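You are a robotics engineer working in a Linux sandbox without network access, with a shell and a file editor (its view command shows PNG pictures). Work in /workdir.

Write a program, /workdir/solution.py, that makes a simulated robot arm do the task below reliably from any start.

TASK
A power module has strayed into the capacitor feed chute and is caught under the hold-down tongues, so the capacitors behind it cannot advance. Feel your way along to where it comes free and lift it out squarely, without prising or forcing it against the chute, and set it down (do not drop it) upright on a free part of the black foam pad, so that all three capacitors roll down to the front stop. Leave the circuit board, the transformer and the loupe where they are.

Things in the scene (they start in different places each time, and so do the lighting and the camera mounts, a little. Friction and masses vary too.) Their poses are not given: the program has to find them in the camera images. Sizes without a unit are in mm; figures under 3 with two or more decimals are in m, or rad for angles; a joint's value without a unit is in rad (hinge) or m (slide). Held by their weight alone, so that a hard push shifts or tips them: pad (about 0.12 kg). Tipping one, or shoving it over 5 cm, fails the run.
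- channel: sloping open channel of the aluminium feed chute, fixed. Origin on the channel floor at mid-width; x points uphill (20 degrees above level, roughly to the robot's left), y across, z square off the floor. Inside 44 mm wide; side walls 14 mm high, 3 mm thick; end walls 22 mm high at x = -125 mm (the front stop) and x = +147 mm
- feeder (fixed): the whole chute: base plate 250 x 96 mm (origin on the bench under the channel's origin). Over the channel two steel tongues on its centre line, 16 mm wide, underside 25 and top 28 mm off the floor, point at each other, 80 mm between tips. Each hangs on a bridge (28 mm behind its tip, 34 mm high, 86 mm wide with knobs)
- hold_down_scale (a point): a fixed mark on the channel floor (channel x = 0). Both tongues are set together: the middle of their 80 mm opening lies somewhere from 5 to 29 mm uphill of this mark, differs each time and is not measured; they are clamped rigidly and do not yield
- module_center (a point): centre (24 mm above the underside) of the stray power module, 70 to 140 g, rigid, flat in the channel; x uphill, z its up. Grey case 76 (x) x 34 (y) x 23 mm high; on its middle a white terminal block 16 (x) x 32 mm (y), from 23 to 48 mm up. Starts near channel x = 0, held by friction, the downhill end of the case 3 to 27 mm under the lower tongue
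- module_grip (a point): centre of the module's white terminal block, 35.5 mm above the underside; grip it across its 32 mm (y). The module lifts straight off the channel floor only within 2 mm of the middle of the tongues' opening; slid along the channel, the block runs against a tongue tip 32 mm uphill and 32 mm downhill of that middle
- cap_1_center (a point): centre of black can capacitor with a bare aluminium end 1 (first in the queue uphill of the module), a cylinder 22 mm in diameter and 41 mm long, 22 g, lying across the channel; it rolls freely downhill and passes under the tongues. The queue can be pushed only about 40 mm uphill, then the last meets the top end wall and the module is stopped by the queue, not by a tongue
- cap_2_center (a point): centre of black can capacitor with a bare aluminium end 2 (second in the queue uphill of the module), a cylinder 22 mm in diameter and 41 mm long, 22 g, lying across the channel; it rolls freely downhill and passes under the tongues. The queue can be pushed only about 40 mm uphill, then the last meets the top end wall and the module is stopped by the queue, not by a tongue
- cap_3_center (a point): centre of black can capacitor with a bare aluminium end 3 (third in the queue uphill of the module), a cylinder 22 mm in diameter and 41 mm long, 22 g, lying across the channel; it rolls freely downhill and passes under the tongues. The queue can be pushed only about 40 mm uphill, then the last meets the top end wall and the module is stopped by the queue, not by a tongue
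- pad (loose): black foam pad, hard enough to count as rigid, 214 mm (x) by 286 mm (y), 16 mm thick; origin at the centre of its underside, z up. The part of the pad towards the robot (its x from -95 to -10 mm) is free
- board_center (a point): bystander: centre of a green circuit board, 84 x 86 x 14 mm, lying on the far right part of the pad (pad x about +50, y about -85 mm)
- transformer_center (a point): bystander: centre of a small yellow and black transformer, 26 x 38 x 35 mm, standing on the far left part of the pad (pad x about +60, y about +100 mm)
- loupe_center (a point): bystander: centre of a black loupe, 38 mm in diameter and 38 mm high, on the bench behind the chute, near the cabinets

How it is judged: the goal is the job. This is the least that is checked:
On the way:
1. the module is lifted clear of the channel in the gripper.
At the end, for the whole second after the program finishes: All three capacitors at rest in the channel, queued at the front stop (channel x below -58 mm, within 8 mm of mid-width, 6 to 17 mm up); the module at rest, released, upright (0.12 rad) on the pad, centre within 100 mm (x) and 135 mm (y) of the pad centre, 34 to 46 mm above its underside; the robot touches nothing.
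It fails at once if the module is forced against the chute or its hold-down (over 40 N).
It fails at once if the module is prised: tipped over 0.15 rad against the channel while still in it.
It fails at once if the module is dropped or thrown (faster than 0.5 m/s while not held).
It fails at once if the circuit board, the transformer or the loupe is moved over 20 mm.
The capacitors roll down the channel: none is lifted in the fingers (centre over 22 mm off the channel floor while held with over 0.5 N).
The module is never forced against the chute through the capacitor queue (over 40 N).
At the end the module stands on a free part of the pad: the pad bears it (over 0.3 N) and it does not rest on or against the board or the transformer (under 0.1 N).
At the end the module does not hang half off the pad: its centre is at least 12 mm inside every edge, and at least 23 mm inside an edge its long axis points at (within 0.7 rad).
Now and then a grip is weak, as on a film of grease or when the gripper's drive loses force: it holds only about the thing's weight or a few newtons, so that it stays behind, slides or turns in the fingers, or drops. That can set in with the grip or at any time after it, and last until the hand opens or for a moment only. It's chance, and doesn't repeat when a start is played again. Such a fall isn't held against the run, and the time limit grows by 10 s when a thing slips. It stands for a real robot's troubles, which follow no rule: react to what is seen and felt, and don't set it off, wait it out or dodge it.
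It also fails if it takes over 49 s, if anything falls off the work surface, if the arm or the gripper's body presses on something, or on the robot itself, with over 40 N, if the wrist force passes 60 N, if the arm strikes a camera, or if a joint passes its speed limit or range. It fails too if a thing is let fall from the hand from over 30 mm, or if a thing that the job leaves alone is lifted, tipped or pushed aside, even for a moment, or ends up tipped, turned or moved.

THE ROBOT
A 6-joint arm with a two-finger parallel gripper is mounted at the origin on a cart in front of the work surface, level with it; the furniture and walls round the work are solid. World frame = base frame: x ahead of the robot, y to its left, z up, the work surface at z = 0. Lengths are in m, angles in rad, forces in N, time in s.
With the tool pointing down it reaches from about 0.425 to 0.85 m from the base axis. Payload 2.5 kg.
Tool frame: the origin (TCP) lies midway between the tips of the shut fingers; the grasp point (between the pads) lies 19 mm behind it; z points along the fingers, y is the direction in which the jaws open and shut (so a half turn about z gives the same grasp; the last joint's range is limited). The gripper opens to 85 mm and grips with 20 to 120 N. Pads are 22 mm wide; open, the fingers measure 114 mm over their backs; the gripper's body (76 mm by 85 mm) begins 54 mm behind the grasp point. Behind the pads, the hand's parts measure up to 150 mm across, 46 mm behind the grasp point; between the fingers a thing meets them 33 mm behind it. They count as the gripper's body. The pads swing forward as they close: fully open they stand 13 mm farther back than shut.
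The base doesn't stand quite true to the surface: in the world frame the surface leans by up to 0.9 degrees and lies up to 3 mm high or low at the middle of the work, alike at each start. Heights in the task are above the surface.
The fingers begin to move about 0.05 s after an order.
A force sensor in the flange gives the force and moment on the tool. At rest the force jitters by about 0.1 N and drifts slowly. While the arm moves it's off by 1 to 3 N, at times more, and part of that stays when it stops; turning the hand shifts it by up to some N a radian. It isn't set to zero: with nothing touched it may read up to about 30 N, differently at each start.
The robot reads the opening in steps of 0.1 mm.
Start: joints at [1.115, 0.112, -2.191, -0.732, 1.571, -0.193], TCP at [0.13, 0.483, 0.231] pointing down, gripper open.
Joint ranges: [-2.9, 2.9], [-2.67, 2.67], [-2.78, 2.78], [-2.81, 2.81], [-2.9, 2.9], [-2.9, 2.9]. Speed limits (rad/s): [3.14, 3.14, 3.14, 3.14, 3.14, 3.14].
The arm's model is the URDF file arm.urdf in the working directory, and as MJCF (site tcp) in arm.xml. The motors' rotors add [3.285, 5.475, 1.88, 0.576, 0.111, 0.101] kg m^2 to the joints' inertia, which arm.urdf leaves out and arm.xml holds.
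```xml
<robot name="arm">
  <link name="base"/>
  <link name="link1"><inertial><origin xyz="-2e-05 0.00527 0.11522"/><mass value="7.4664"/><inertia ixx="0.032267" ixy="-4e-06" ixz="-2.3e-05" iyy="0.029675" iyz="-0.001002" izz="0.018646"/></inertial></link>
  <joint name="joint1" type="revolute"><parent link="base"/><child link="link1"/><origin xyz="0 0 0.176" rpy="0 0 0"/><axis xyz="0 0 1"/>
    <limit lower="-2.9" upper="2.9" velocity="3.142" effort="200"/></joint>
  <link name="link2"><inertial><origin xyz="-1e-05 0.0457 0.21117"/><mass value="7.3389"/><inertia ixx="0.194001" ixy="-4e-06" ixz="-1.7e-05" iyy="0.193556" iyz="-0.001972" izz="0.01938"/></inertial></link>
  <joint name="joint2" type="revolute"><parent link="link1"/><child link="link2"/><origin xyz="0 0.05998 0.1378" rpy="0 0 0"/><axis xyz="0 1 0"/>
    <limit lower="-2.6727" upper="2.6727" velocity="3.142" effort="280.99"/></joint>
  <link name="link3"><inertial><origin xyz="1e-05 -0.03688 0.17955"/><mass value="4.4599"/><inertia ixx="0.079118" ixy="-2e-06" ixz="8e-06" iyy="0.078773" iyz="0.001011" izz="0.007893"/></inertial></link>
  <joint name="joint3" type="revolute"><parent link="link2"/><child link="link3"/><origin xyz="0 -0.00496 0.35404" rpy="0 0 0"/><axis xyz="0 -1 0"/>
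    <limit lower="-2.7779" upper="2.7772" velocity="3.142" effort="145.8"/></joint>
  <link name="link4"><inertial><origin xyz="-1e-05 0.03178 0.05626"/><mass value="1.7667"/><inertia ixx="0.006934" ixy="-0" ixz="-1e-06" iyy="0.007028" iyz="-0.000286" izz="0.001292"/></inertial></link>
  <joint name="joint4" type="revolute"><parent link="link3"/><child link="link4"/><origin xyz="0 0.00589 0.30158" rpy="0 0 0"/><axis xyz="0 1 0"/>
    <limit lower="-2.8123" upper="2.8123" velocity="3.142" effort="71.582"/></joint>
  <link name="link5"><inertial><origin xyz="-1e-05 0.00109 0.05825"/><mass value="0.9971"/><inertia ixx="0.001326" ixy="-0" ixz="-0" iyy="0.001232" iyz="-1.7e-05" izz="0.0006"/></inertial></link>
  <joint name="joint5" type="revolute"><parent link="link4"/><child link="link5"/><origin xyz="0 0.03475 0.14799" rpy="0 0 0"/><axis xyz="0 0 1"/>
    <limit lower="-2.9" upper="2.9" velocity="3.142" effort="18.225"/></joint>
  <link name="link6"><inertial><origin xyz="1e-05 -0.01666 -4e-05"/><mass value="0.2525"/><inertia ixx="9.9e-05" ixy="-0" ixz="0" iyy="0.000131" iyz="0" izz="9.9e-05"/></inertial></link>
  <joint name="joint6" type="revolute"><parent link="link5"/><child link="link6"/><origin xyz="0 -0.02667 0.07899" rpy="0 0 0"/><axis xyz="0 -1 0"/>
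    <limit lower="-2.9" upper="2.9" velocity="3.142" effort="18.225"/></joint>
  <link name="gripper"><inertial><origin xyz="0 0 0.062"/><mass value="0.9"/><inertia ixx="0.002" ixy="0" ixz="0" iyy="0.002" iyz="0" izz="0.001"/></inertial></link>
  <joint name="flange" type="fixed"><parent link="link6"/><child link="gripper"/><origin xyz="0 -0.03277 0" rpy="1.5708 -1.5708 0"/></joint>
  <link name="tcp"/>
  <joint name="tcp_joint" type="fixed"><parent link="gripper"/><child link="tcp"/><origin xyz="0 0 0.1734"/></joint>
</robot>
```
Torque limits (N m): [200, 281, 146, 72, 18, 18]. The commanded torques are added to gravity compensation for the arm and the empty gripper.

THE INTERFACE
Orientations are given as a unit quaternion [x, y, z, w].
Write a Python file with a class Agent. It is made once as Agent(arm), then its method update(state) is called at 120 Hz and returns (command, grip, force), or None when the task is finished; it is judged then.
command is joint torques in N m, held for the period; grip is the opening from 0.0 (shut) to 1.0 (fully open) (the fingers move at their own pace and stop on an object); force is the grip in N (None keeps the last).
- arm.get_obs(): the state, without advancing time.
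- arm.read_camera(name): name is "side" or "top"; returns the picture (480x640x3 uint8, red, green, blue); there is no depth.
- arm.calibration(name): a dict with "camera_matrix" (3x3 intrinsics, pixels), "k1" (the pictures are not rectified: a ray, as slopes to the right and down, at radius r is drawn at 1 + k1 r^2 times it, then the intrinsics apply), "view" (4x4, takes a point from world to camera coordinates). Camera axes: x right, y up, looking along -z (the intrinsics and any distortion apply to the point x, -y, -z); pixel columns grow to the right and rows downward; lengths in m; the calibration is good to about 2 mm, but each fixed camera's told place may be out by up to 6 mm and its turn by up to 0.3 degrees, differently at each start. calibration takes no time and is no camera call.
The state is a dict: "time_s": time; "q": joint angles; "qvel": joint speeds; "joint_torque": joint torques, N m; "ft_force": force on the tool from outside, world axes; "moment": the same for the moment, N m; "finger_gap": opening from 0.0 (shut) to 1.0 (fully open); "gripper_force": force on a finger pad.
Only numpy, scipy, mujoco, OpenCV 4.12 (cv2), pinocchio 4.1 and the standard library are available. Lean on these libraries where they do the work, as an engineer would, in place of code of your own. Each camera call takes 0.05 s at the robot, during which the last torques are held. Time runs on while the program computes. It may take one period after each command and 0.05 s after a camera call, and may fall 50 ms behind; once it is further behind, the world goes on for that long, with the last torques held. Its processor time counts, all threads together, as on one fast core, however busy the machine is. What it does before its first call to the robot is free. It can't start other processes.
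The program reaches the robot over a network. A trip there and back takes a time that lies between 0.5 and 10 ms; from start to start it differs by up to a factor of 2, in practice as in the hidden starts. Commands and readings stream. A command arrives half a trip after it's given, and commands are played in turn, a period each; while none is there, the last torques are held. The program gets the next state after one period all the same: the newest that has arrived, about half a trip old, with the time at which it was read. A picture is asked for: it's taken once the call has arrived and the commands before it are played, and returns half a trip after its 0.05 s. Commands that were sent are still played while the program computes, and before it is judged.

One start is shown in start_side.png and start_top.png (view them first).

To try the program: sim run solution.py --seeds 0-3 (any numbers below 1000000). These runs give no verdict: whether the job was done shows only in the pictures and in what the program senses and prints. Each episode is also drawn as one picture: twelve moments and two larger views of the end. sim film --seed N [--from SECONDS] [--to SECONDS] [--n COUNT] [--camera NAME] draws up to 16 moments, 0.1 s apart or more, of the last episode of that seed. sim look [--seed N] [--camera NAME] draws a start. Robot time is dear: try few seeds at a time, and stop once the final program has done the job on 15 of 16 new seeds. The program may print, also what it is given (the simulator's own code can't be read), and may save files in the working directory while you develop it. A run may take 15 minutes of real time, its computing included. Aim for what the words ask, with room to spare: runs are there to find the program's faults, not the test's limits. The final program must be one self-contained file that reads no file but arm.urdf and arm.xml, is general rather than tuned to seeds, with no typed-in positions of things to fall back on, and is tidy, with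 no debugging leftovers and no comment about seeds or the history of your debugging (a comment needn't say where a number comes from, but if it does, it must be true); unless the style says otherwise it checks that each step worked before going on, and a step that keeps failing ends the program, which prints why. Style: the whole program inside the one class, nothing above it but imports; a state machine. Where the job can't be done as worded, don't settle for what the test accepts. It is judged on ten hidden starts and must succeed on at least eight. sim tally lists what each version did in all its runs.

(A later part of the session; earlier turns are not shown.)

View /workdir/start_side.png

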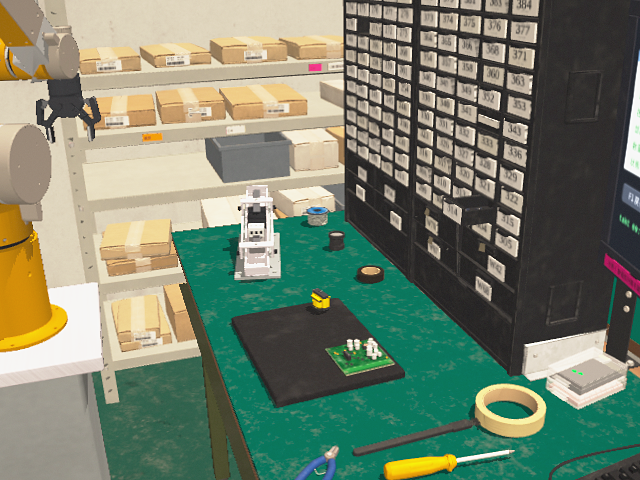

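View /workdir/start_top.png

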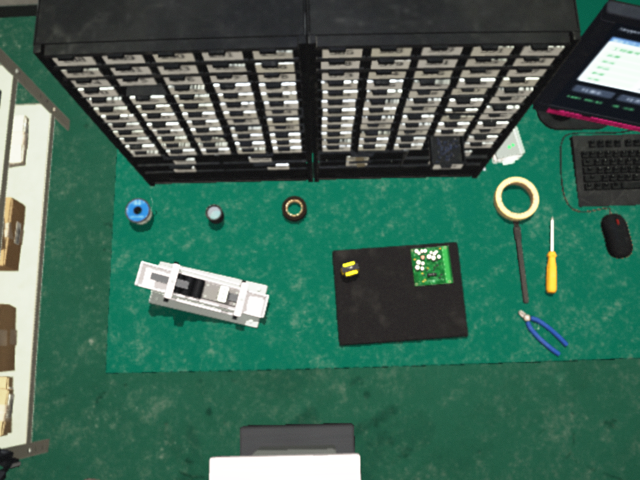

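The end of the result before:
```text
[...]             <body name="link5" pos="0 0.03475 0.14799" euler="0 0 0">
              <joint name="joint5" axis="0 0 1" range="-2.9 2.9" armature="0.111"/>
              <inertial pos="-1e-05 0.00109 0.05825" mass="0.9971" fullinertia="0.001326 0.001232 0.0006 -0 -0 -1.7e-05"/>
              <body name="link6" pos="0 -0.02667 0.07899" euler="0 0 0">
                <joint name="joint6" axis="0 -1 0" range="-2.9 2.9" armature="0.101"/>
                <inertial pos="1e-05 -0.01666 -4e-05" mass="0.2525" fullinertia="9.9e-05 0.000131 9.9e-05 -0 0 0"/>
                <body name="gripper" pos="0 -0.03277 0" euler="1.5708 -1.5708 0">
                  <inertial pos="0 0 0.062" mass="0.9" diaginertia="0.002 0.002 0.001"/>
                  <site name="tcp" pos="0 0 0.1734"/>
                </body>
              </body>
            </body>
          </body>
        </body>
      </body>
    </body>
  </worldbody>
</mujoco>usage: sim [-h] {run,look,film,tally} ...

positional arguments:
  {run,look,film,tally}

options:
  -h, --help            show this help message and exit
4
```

```bash
cd /workdir; for c in run look film tally; do sim $c --help; done; sim tally; ls pics; python -c "
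import cv2
a=cv2.imread('start_top.png');b=cv2.imread('start_side.png')
A=cv2.resize(a[240:345,120:285],None,fx=7,fy=7,interpolation=cv2.INTER_CUBIC)
B=cv2.resize(b[170:295,210:310],None,fx=7,fy=7,interpolation=cv2.INTER_CUBIC)
cv2.imwrite('/tmp/A.png',A);cv2.imwrite('/tmp/B.png',B)"
```

View /tmp/A.png

View /tmp/B.png

```text
usage: sim run [-h] [--seeds SEEDS] [--film] program

positional arguments:
  program

options:
  -h, --help     show this help message and exit
  --seeds SEEDS
  --film
usage: sim look [-h] [--seed SEED] [--camera CAMERA]

options:
  -h, --help       show this help message and exit
  --seed SEED
  --camera CAMERA
usage: sim film [-h] [--seed SEED] [--from START] [--to STOP] [--n N]
                [--camera CAMERA]

options:
  -h, --help       show this help message and exit
  --seed SEED
  --from START
  --to STOP
  --n N
  --camera CAMERA
usage: sim tally [-h] [program]

positional arguments:
  program

options:
  -h, --help  show this help message and exit
no runs yet
```

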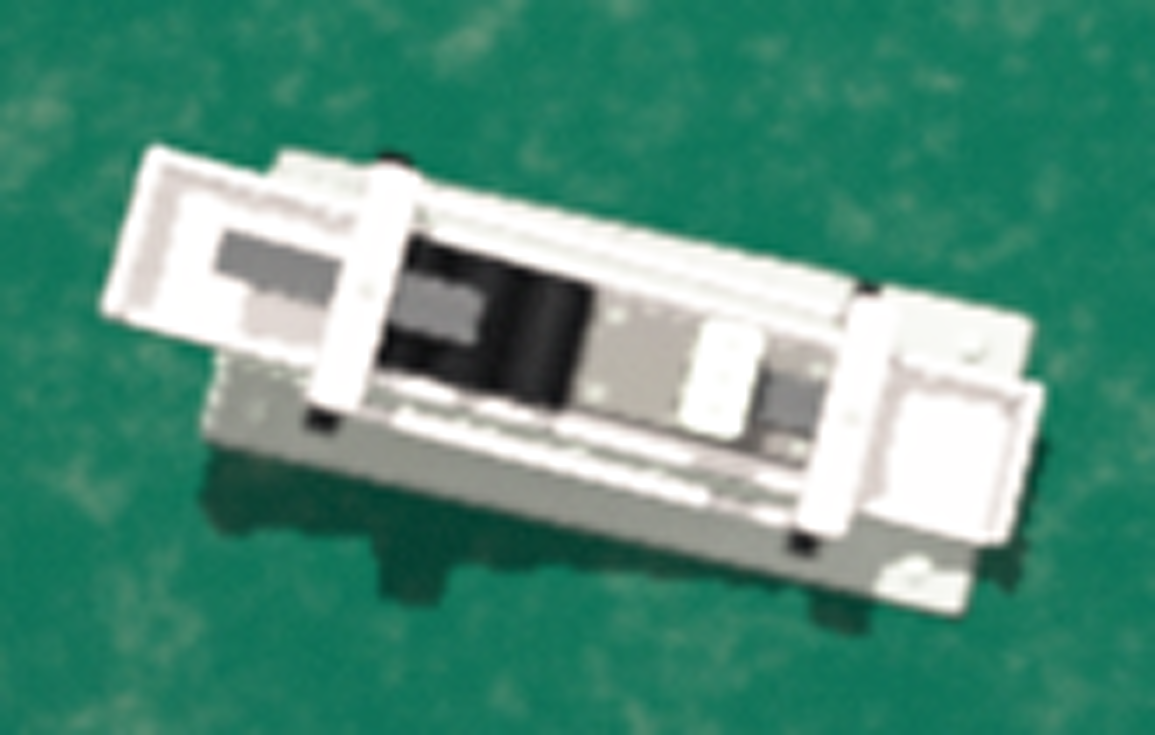

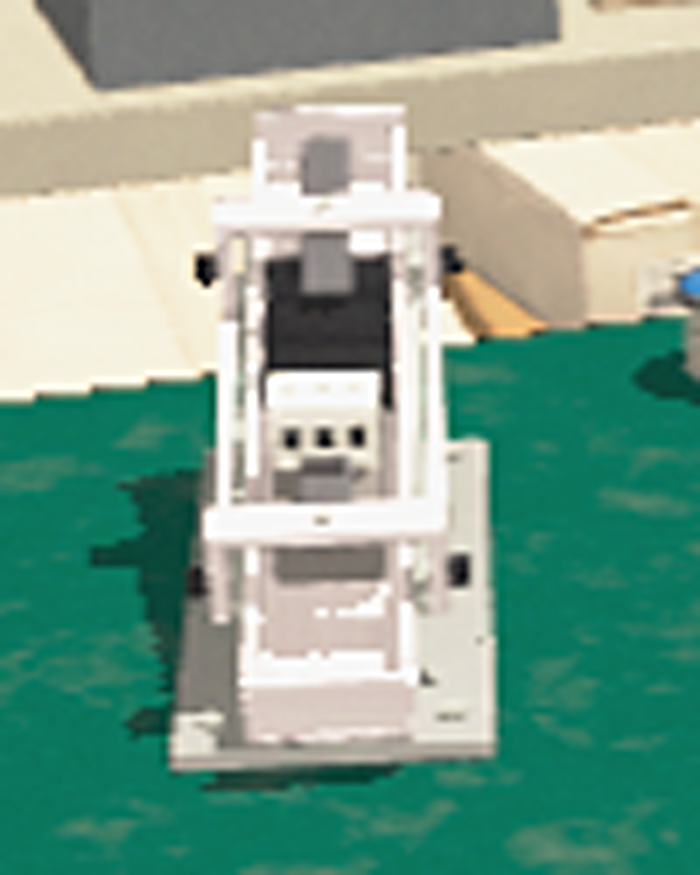

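```bash
cd /workdir; mkdir -p data; cat > grab.py <<'E'
import numpy as np, pickle, time, os
class Agent:
    def __init__(s, arm):
        s.arm=arm; s.n=0
    def update(s, st):
        s.n+=1
        if s.n==1:
            d={n:(s.arm.read_camera(n), s.arm.calibration(n)) for n in('top','side')}
            k=len(os.listdir('data'))
            pickle.dump(d,open(f'data/s{k}.pkl','wb'))
            print(k,st); print(d['top'][1],d['side'][1])
            return np.zeros(6),1.0,None
        return None
E
time sim run grab.py --seeds 0-1; for s in 2 3; do sim look --seed $s; done; ls pics data
```

```text
seed 0: ran (1.41 s)
  peaks (forces smoothed over 0.04 s; joint_speed as a share of its limit): {'wrist_N': 1.33, 'joint_speed': 0.03}
  printed:
    0 {'time_s': 0.0, 'q': array([ 1.11558439,  0.11628424, -2.19834621, -0.72689877,  1.57083836,
           -0.19254334]), 'qvel': array([ 9.92084229e-04, -5.73296146e-04, -2.00305704e-03, -8.29575789e-04,
           -1.64981539e-03, -6.52004543e-05]), 'joint_torque': array([-3.05879116e-01, -2.50613406e+01,  2.03232132e+01, -6.14904028e+00,
           -2.16629358e-02,  1.82319541e-02]), 'ft_force': array([  5.75566026,  10.9718868 , -18.37213722]), 'moment': array([ 0.29250095, -0.35376754, -0.1188008 ]), 'gripper_force': 0.0, 'finger_gap': 0.9997189695550351}
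    {'camera_matrix': array([[624.57804782,   0.        , 321.72376341],
           [  0.        , 624.57804782, 234.64128833],
           [  0.        ,   0.        ,   1.        ]]), 'k1': -0.06402589146120392, 'view': array([[-4.10902503e-03, -9.99991018e-01, -1.03903578e-03,
            -5.30177645e-02],
           [ 9.78676135e-01, -4.23482513e-03,  2.05365744e-01,
            -6.16715520e-01],
           [-2.05368300e-01, -1.73026534e-04,  9.78684746e-01,
            -1.27682311e+00],
           [ 0.00000000e+00,  0.00000000e+00,  0.00000000e+00,
             1.00000000e+00]])} {'camera_matrix': array([[690.38744919,   0.        , 326.91592559],
           [  0.        , 690.38744919, 240.59913048],
           [  0.        ,   0.        ,   1.        ]]), 'k1': -0.08170375427254067, 'view': array([[ 0.94409712, -0.32790025, -0.03408896, -0.583988  ],
           [ 0.15499621,  0.35023403,  0.92374905, -0.14807872],
           [-0.29095842, -0.87739247,  0.38147823, -1.24333234],
           [ 0.        ,  0.        ,  0.        ,  1.        ]])}
seed 1: ran (1.41 s)
  peaks (forces smoothed over 0.04 s; joint_speed as a share of its limit): {'wrist_N': 1.33, 'joint_speed': 0.03}
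  printed:
    1 {'time_s': 0.0, 'q': array([ 1.11560458,  0.11630275, -2.19837437, -0.72691887,  1.57084406,
           -0.19248992]), 'qvel': array([-3.72221635e-04,  3.88444338e-04, -1.71207411e-03, -9.05833543e-05,
            2.14662197e-03,  1.65624024e-03]), 'joint_torque': array([ -0.29598677, -25.12115959,  20.34579099,  -6.14226572,
             0.02874625,   0.04246549]), 'ft_force': array([  1.60889489, -10.52433957,  -4.73924484]), 'moment': array([-0.11578978,  0.0379619 , -0.11161644]), 'gripper_force': 0.0, 'finger_gap': 0.9997189695550351}
    {'camera_matrix': array([[624.57804782,   0.        , 321.72376341],
           [  0.        , 624.57804782, 234.64128833],
           [  0.        ,   0.        ,   1.        ]]), 'k1': -0.06402589146120392, 'view': array([[-1.89360438e-02, -9.99820069e-01,  1.12042220e-03,
            -6.16012600e-02],
           [ 9.83231569e-01, -1.84185532e-02,  1.81428882e-01,
            -5.85224736e-01],
           [-1.81375601e-01,  4.53717974e-03,  9.83403430e-01,
            -1.28681143e+00],
           [ 0.00000000e+00,  0.00000000e+00,  0.00000000e+00,
             1.00000000e+00]])} {'camera_matrix': array([[690.38744919,   0.        , 326.91592559],
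           [  0.        , 690.38744919, 240.59913048],
           [  0.        ,   0.        ,   1.        ]]), 'k1': -0.08170375427254067, 'view': array([[ 0.94888501, -0.31483019, -0.02234243, -0.59075139],
           [ 0.14930825,  0.38538698,  0.91059537, -0.12134827],
           [-0.27807243, -0.86738621,  0.41269467, -1.25244851],
           [ 0.        ,  0.        ,  0.        ,  1.        ]])}
seed 0 drawn, picture: /workdir/pics/film_2_0.png
seed 1 drawn, picture: /workdir/pics/film_2_1.png
2 run
picture: /workdir/pics/look_1.png
picture: /workdir/pics/look_2.png
data:
s0.pkl
s1.pkl

pics:
film_2_0.png
film_2_1.png
look_1.png
look_2.png

real	0m13.505s
user	0m0.023s
sys	0m0.009s
```

View /workdir/pics/look_1.png

View /workdir/pics/film_2_1.png

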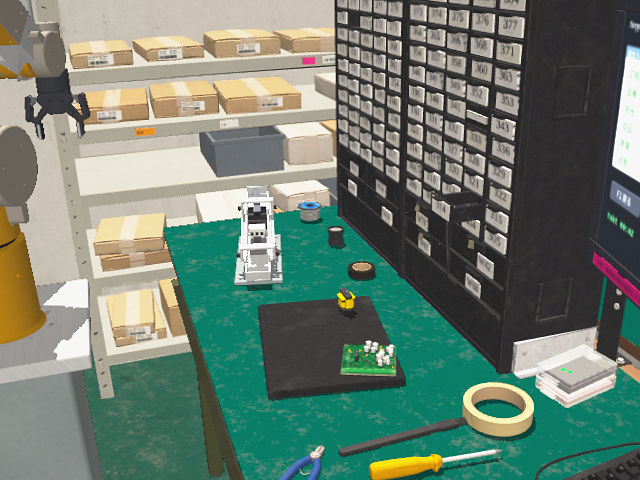

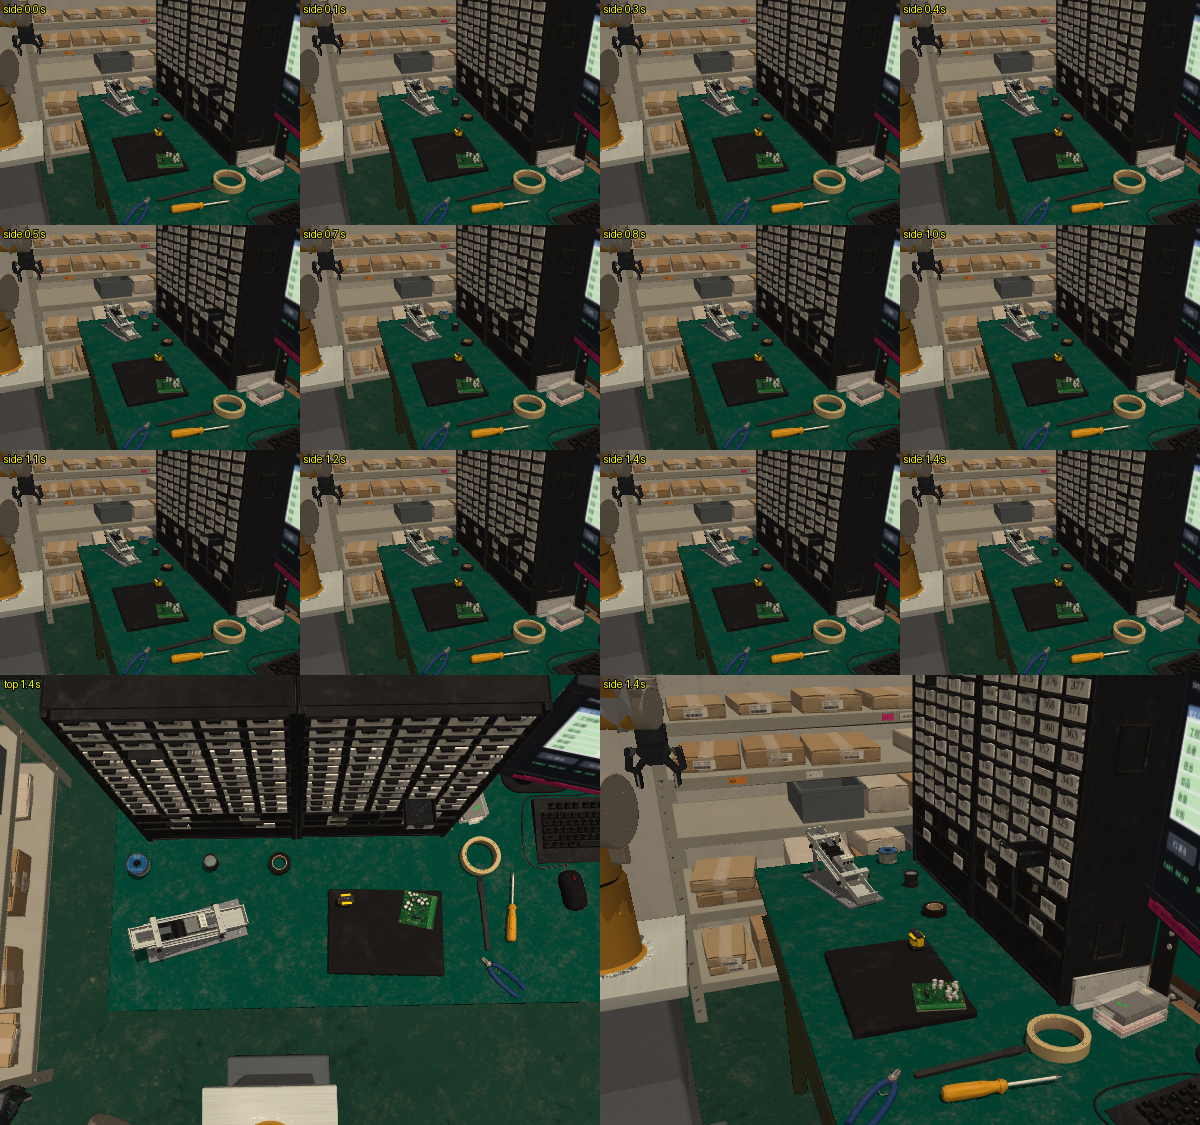

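```bash
cd /workdir; sed -i "/print(k,st)/d" grab.py; sim run grab.py --seeds 2-9 | grep -v drawn | head -30; ls -la --time-style=full-iso data; cat > mont.py <<'E'
import pickle,cv2,numpy as np,glob
T=[];S=[]
for k in range(10):
    d=pickle.load(open(f'data/s{k}.pkl','rb'))
    T.append(cv2.resize(d['top'][0][225:355,105:305,::-1],None,fx=4,fy=4,interpolation=cv2.INTER_CUBIC))
    S.append(cv2.resize(d['side'][0][165:305,190:320,::-1],None,fx=3.5,fy=3.5,interpolation=cv2.INTER_CUBIC))
cv2.imwrite('/tmp/A.png',np.vstack([np.hstack(T[i:i+2]) for i in range(0,10,2)]))
cv2.imwrite('/tmp/B.png',np.vstack([np.hstack(S[i:i+5]) for i in range(0,10,5)]))
E
python mont.py
```

View /tmp/A.png

View /tmp/B.png

```text
seed 2: ran (1.41 s)
  peaks (forces smoothed over 0.04 s; joint_speed as a share of its limit): {'wrist_N': 1.33, 'joint_speed': 0.03}
seed 3: ran (1.41 s)
  peaks (forces smoothed over 0.04 s; joint_speed as a share of its limit): {'wrist_N': 1.33, 'joint_speed': 0.03}
seed 4: ran (1.41 s)
  peaks (forces smoothed over 0.04 s; joint_speed as a share of its limit): {'wrist_N': 1.33, 'joint_speed': 0.03}
seed 5: ran (1.41 s)
  peaks (forces smoothed over 0.04 s; joint_speed as a share of its limit): {'wrist_N': 1.33, 'joint_speed': 0.03}
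seed 6: ran (1.41 s)
  peaks (forces smoothed over 0.04 s; joint_speed as a share of its limit): {'wrist_N': 1.33, 'joint_speed': 0.03}
seed 7: ran (1.41 s)
  peaks (forces smoothed over 0.04 s; joint_speed as a share of its limit): {'wrist_N': 1.33, 'joint_speed': 0.03}
seed 8: ran (1.41 s)
  peaks (forces smoothed over 0.04 s; joint_speed as a share of its limit): {'wrist_N': 1.33, 'joint_speed': 0.03}
seed 9: ran (1.41 s)
  peaks (forces smoothed over 0.04 s; joint_speed as a share of its limit): {'wrist_N': 1.33, 'joint_speed': 0.03}
8 run
total 18048
drwxr-xr-x 2 agent agent    4096 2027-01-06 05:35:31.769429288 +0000 .
drwxr-xr-x 4 agent agent    4096 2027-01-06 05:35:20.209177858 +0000 ..
-rw-r--r-- 1 agent agent 1844059 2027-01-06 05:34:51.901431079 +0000 s0.pkl
-rw-r--r-- 1 agent agent 1844059 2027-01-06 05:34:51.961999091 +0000 s1.pkl
-rw-r--r-- 1 agent agent 1844059 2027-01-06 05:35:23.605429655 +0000 s2.pkl
-rw-r--r-- 1 agent agent 1844059 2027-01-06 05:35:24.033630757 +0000 s3.pkl
-rw-r--r-- 1 agent agent 1844059 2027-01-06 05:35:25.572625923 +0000 s4.pkl
-rw-r--r-- 1 agent agent 1844059 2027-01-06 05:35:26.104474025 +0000 s5.pkl
-rw-r--r-- 1 agent agent 1844059 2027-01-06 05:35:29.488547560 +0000 s6.pkl
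-rw-r--r-- 1 agent agent 1844059 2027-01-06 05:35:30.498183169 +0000 s7.pkl
-rw-r--r-- 1 agent agent 1844059 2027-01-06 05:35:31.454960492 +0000 s8.pkl
-rw-r--r-- 1 agent agent 1844059 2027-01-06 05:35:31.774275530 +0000 s9.pkl
```

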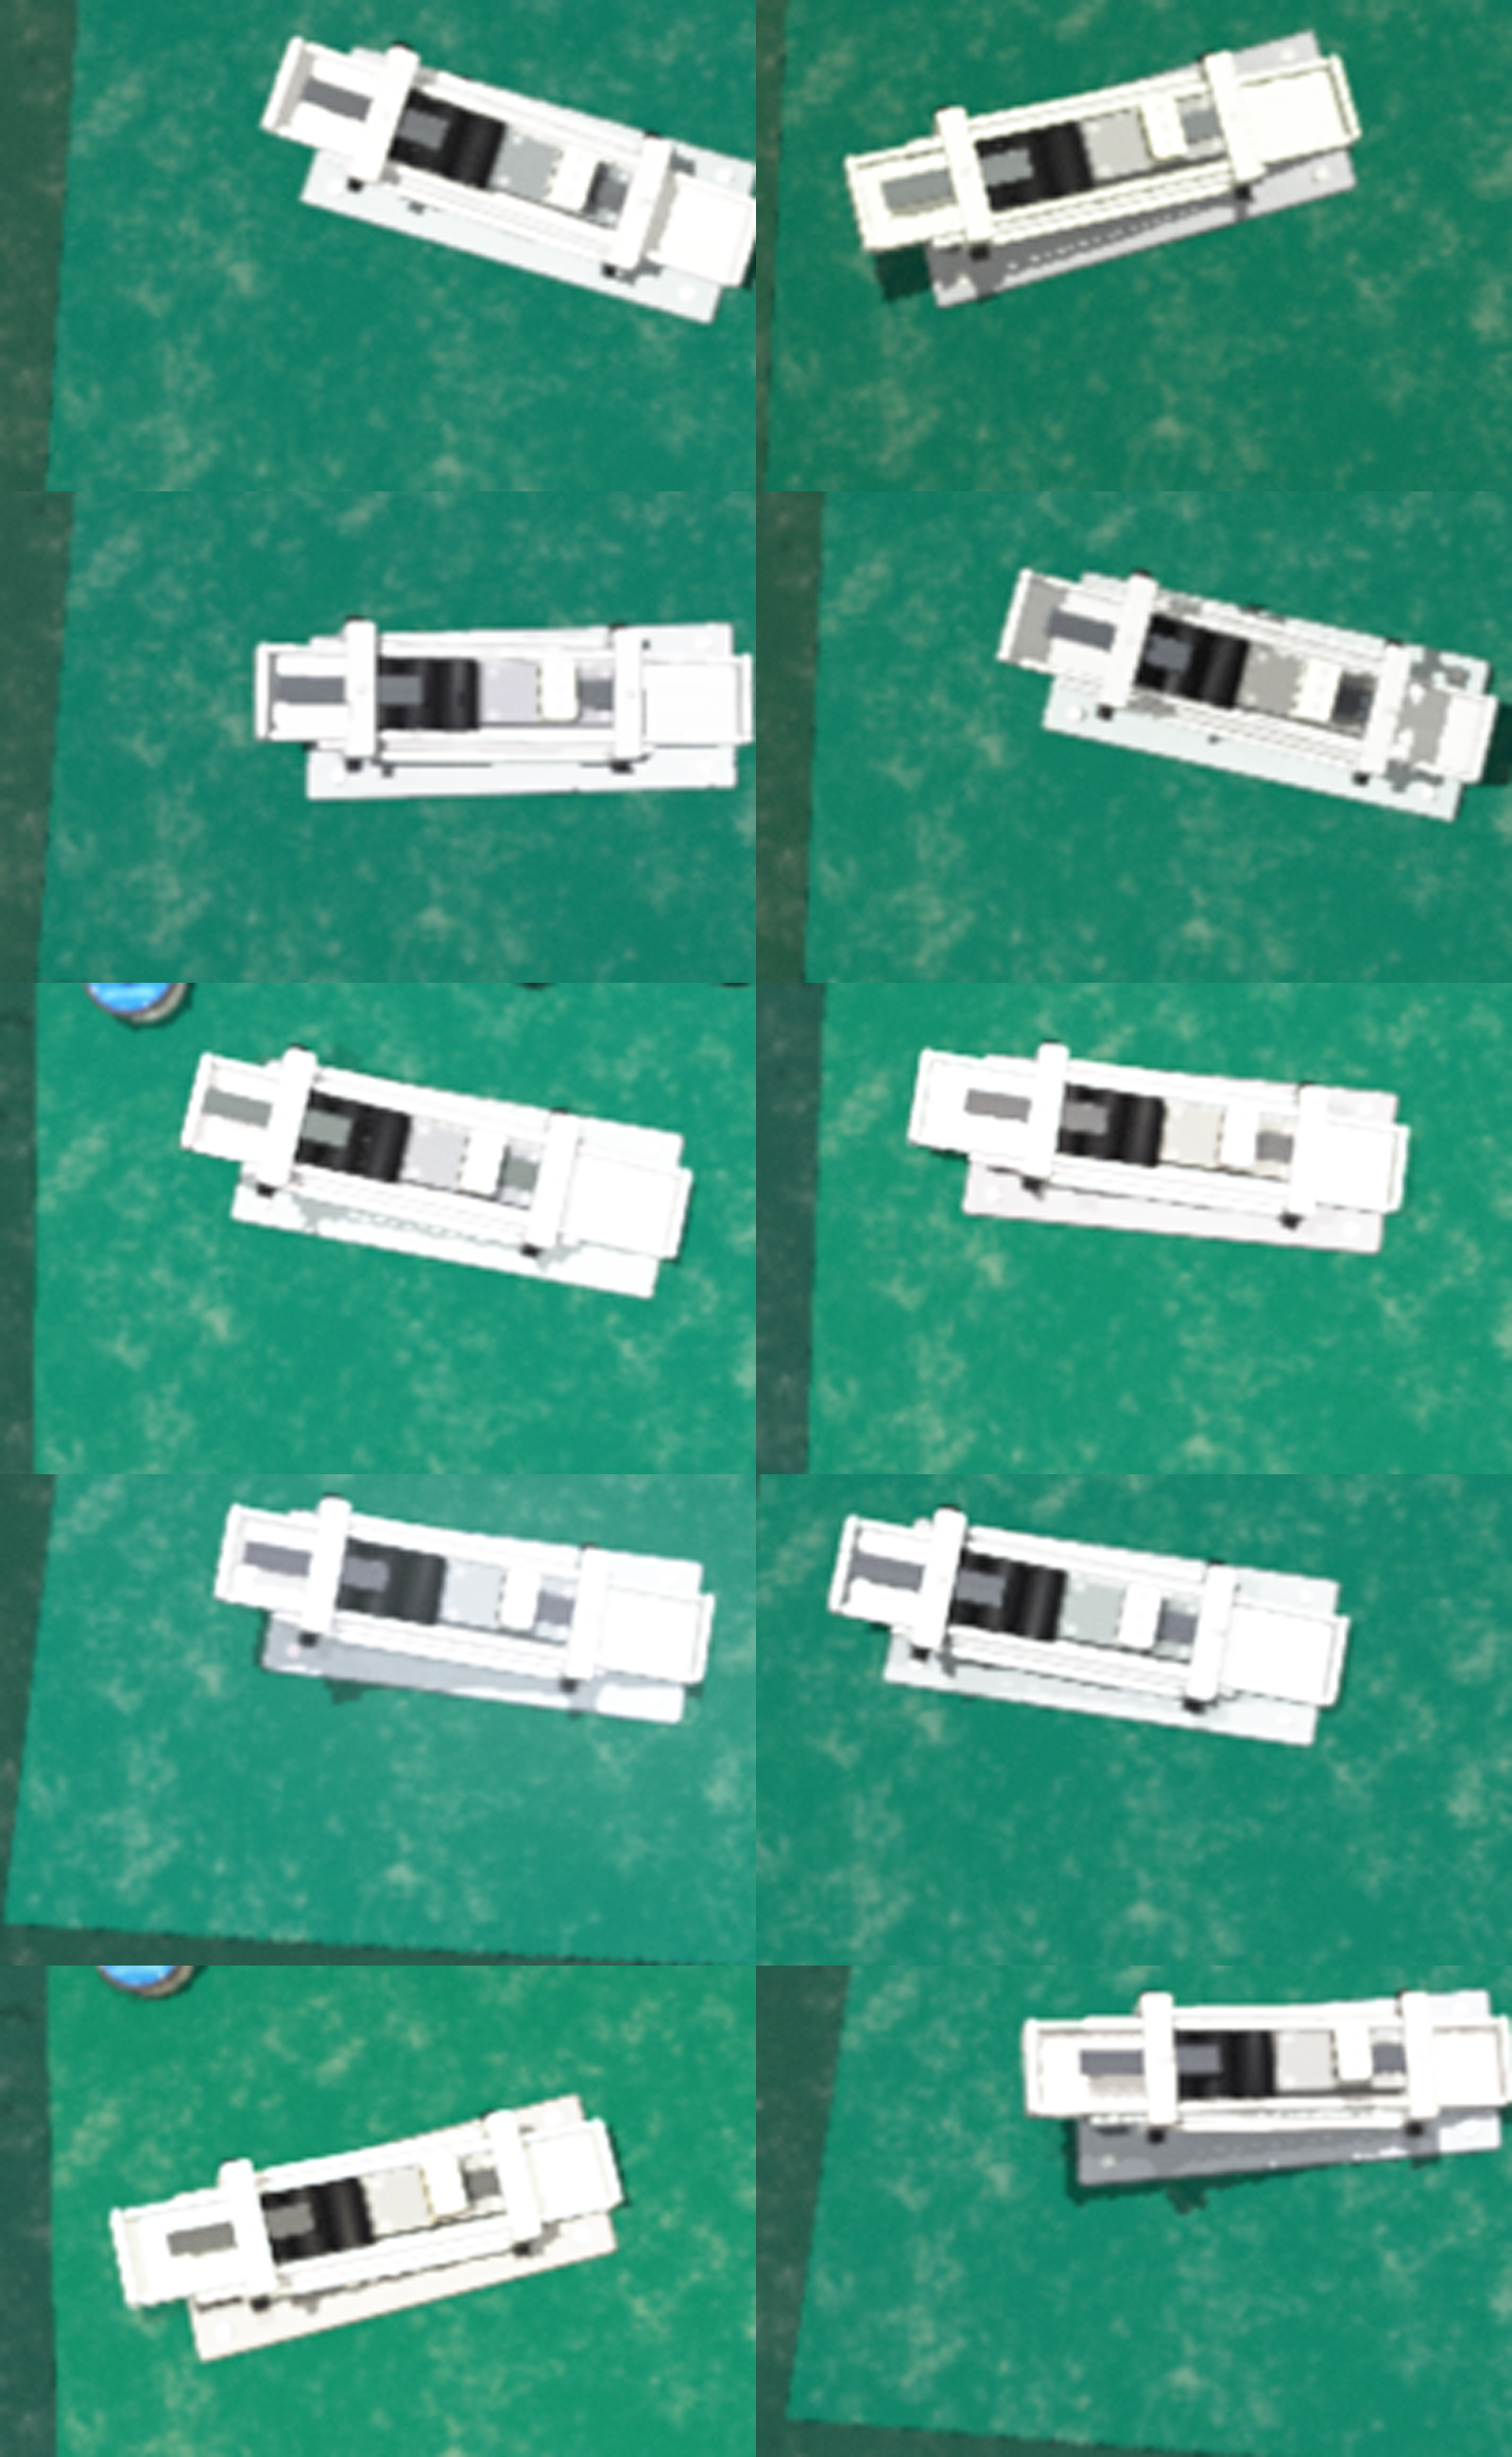

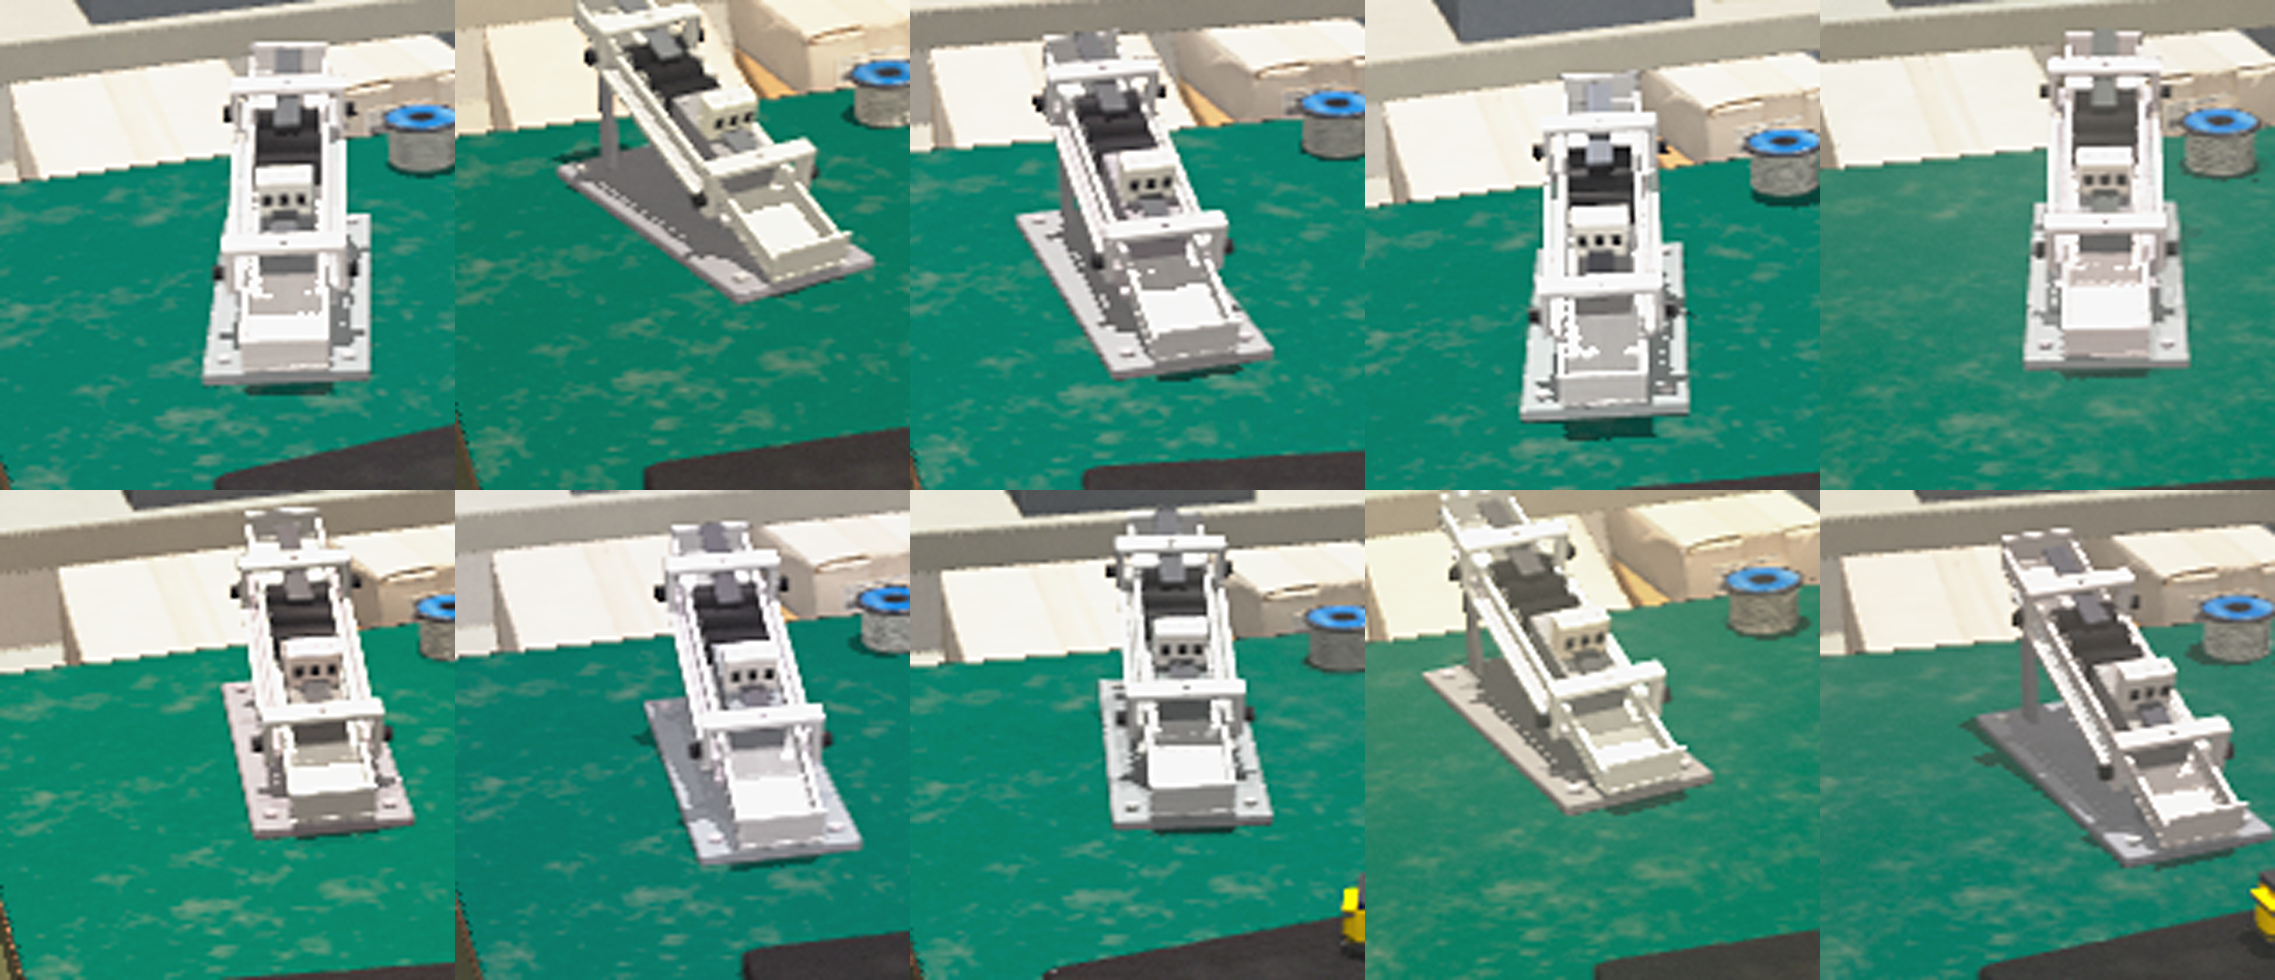

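```bash
cd /workdir; cat > geo.py <<'E'
import pickle,cv2,numpy as np,itertools
from scipy.optimize import least_squares
from scipy.spatial.transform import Rotation as Rot
C=np.array(list(itertools.product((0,1),repeat=3)))
def box(x,y,z): return np.stack([np.array(x)[C[:,0]],np.array(y)[C[:,1]],np.array(z)[C[:,2]]],1)*1e-3
def proj(cal,P):
    V=cal['view'];c=P@V[:3,:3].T+V[:3,3];s=np.stack([c[...,0],-c[...,1]],-1)/-c[...,2:]
    s=s*(1+cal['k1']*(s**2).sum(-1,keepdims=True));K=cal['camera_matrix']
    return s*K[0,0]+K[:2,2]
def back(cal,uv,z):
    K=cal['camera_matrix'];s=cv2.undistortPoints(np.array(uv,float).reshape(-1,1,2),K,np.array([cal['k1'],0,0,0]))[:,0]
    V=np.linalg.inv(cal['view']);d=np.c_[s[:,0],-s[:,1],-np.ones(len(s))]@V[:3,:3].T
    return V[:3,3]+d*((z-V[2,3])/d[:,2])[:,None]
def sd(cal,boxes,pts):
    out=[]
    for b in boxes:
        p=proj(cal,b);h=p[cv2.convexHull(p.astype(np.float32),returnPoints=False)[:,0]]
        e=np.roll(h,-1,0)-h;n=np.c_[e[:,1],-e[:,0]]/np.linalg.norm(e,axis=1)[:,None]
        out.append((pts@n.T-(h*n).sum(1)).max(1))
    return np.min(out,0)
def green(im):
    f=im.astype(np.float32);return (f[...,1]-f[...,0])/(f[...,1]+f[...,0]+10)
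def model(p,g,m):
    h,t,ox,bw,by,fl,ry,rz=g
    Rz=Rot.from_euler('z',p[3]).as_matrix();Rc=Rz@Rot.from_euler('y',-np.radians(20)).as_matrix()
    o=np.array(p[:3]);oc=o+[0,0,h*1e-3]
    B=[box((-125+ox,125+ox),(-48,48),(0,t))@Rz.T+o]
    for b in [box((-128,150),(-25,25),(-fl,14)),box((-128,-125),(-25,25),(0,22)),box((147,150),(-25,25),(0,22)),
       box((m+68-bw,m+68+bw),(-by,by),(10,34)),box((m-68-bw,m-68+bw),(-by,by),(10,34)),box((m-68,m+68),(-ry,ry),(rz-6,rz))]: B.append(b@Rc.T+oc)
    return B
if __name__=='__main__':
  D=[pickle.load(open(f'data/s{k}.pkl','rb')) for k in range(10)]
  g=np.array([55,6,0,6,36,4,33,14.]);P=[];E=[]
  for d in D:
    im,cal=d['top'];M=(green(im)<0.2).astype(np.uint8)
    n,l,s,c=cv2.connectedComponentsWithStats(M)
    k=[i for i in range(1,n) if 3000<s[i,4]<7000 and 120<c[i,0]<280 and 230<c[i,1]<350][0]
    pts=cv2.findContours((l==k).astype(np.uint8),cv2.RETR_EXTERNAL,cv2.CHAIN_APPROX_NONE)[0][0][:,0].astype(float)
    w=back(cal,pts,0.04);mu=w.mean(0);v=np.linalg.svd(w-mu)[2][0];v*=np.sign(v[1])
    p=least_squares(lambda p:sd(cal,model([p[0],p[1],0,p[2]],g,p[3]*1e3),pts)-p[4],[mu[0],mu[1],np.arctan2(v[1],v[0]),.017,0],loss='soft_l1',f_scale=.5,x_scale=[1e-3,1e-3,.01,.003,.5]).x
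    im2,cal2=d['side'];M=(green(im2)<0.2).astype(np.uint8)
    q=np.vstack([c[:,0] for c in cv2.findContours(M,cv2.RETR_LIST,cv2.CHAIN_APPROX_NONE)[0] if len(c)>100]).astype(float)
    q=q[np.abs(sd(cal2,model([p[0],p[1],0,p[2]],g,p[3]*1e3),q))<7]
    P.append([p[0],p[1],p[2],p[3]*1e3,0,0]);E.append((pts,q))
  def res(x):
    g=x[:8];r=[]
    for d,(a,b),p in zip(D,E,x[10:].reshape(-1,6)):
        B=model([p[0],p[1],0,p[2]],g,p[3])
        r+=[sd(d['top'][1],B,a)-x[8],sd(d['side'][1],B,b+p[4:6])-x[9]]
    return np.concatenate(r)
  x=least_squares(res,np.r_[g,0,0,np.ravel(P)],loss='cauchy',f_scale=.6,x_scale='jac',max_nfev=40).x
  np.set_printoptions(precision=3,suppress=True);print(x[:10]);print(x[10:].reshape(-1,6));np.save('fit.npy',x)
  T=[]
  for d,(a,b),p in list(zip(D,E,x[10:].reshape(-1,6)))[:4]:
    B=model([p[0],p[1],0,p[2]],x[:8],p[3]);row=[]
    for n,off,sz in(('top',0,(80,50)),('side',p[4:6],(55,50))):
        im,cal=d[n];c=proj(cal,B[1].mean(0)).astype(int)-sz+[0,5]
        I=cv2.resize(im[c[1]:c[1]+2*sz[1],c[0]:c[0]+2*sz[0],::-1],None,fx=6,fy=6,interpolation=cv2.INTER_CUBIC)
        for bb in B: cv2.polylines(I,[cv2.convexHull(((proj(cal,bb)-off-c+.5)*6).astype(np.int32))],True,(0,0,255))
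        row.append(I)
    T.append(np.hstack(row))
  cv2.imwrite('/tmp/A.png',np.vstack(T))
E
time python geo.py
```

View /tmp/A.png

```text
[57.719  4.771  8.96   6.423 36.691 -4.408 35.428  2.865  0.252 -0.16 ]
[[  0.54    0.107   1.274  26.073   3.477   2.111]
 [  0.524   0.183   1.836  24.431  -4.43    0.107]
 [  0.497   0.1     1.618  29.266  -0.987   1.686]
 [  0.515   0.112   1.322 -16.673   3.138   4.79 ]
 [  0.552   0.132   1.313  32.585  -0.746   2.286]
 [  0.547   0.16    1.437  12.753   2.275   4.827]
 [  0.53    0.113   1.496  28.618  -1.045   4.925]
 [  0.537   0.171   1.406  31.098   3.333   3.075]
 [  0.514   0.178   1.739  13.598  -1.428   0.795]
 [  0.561   0.111   1.728  -4.336   7.113   2.041]]

real	0m26.389s
user	0m39.668s
sys	0m0.225s
```

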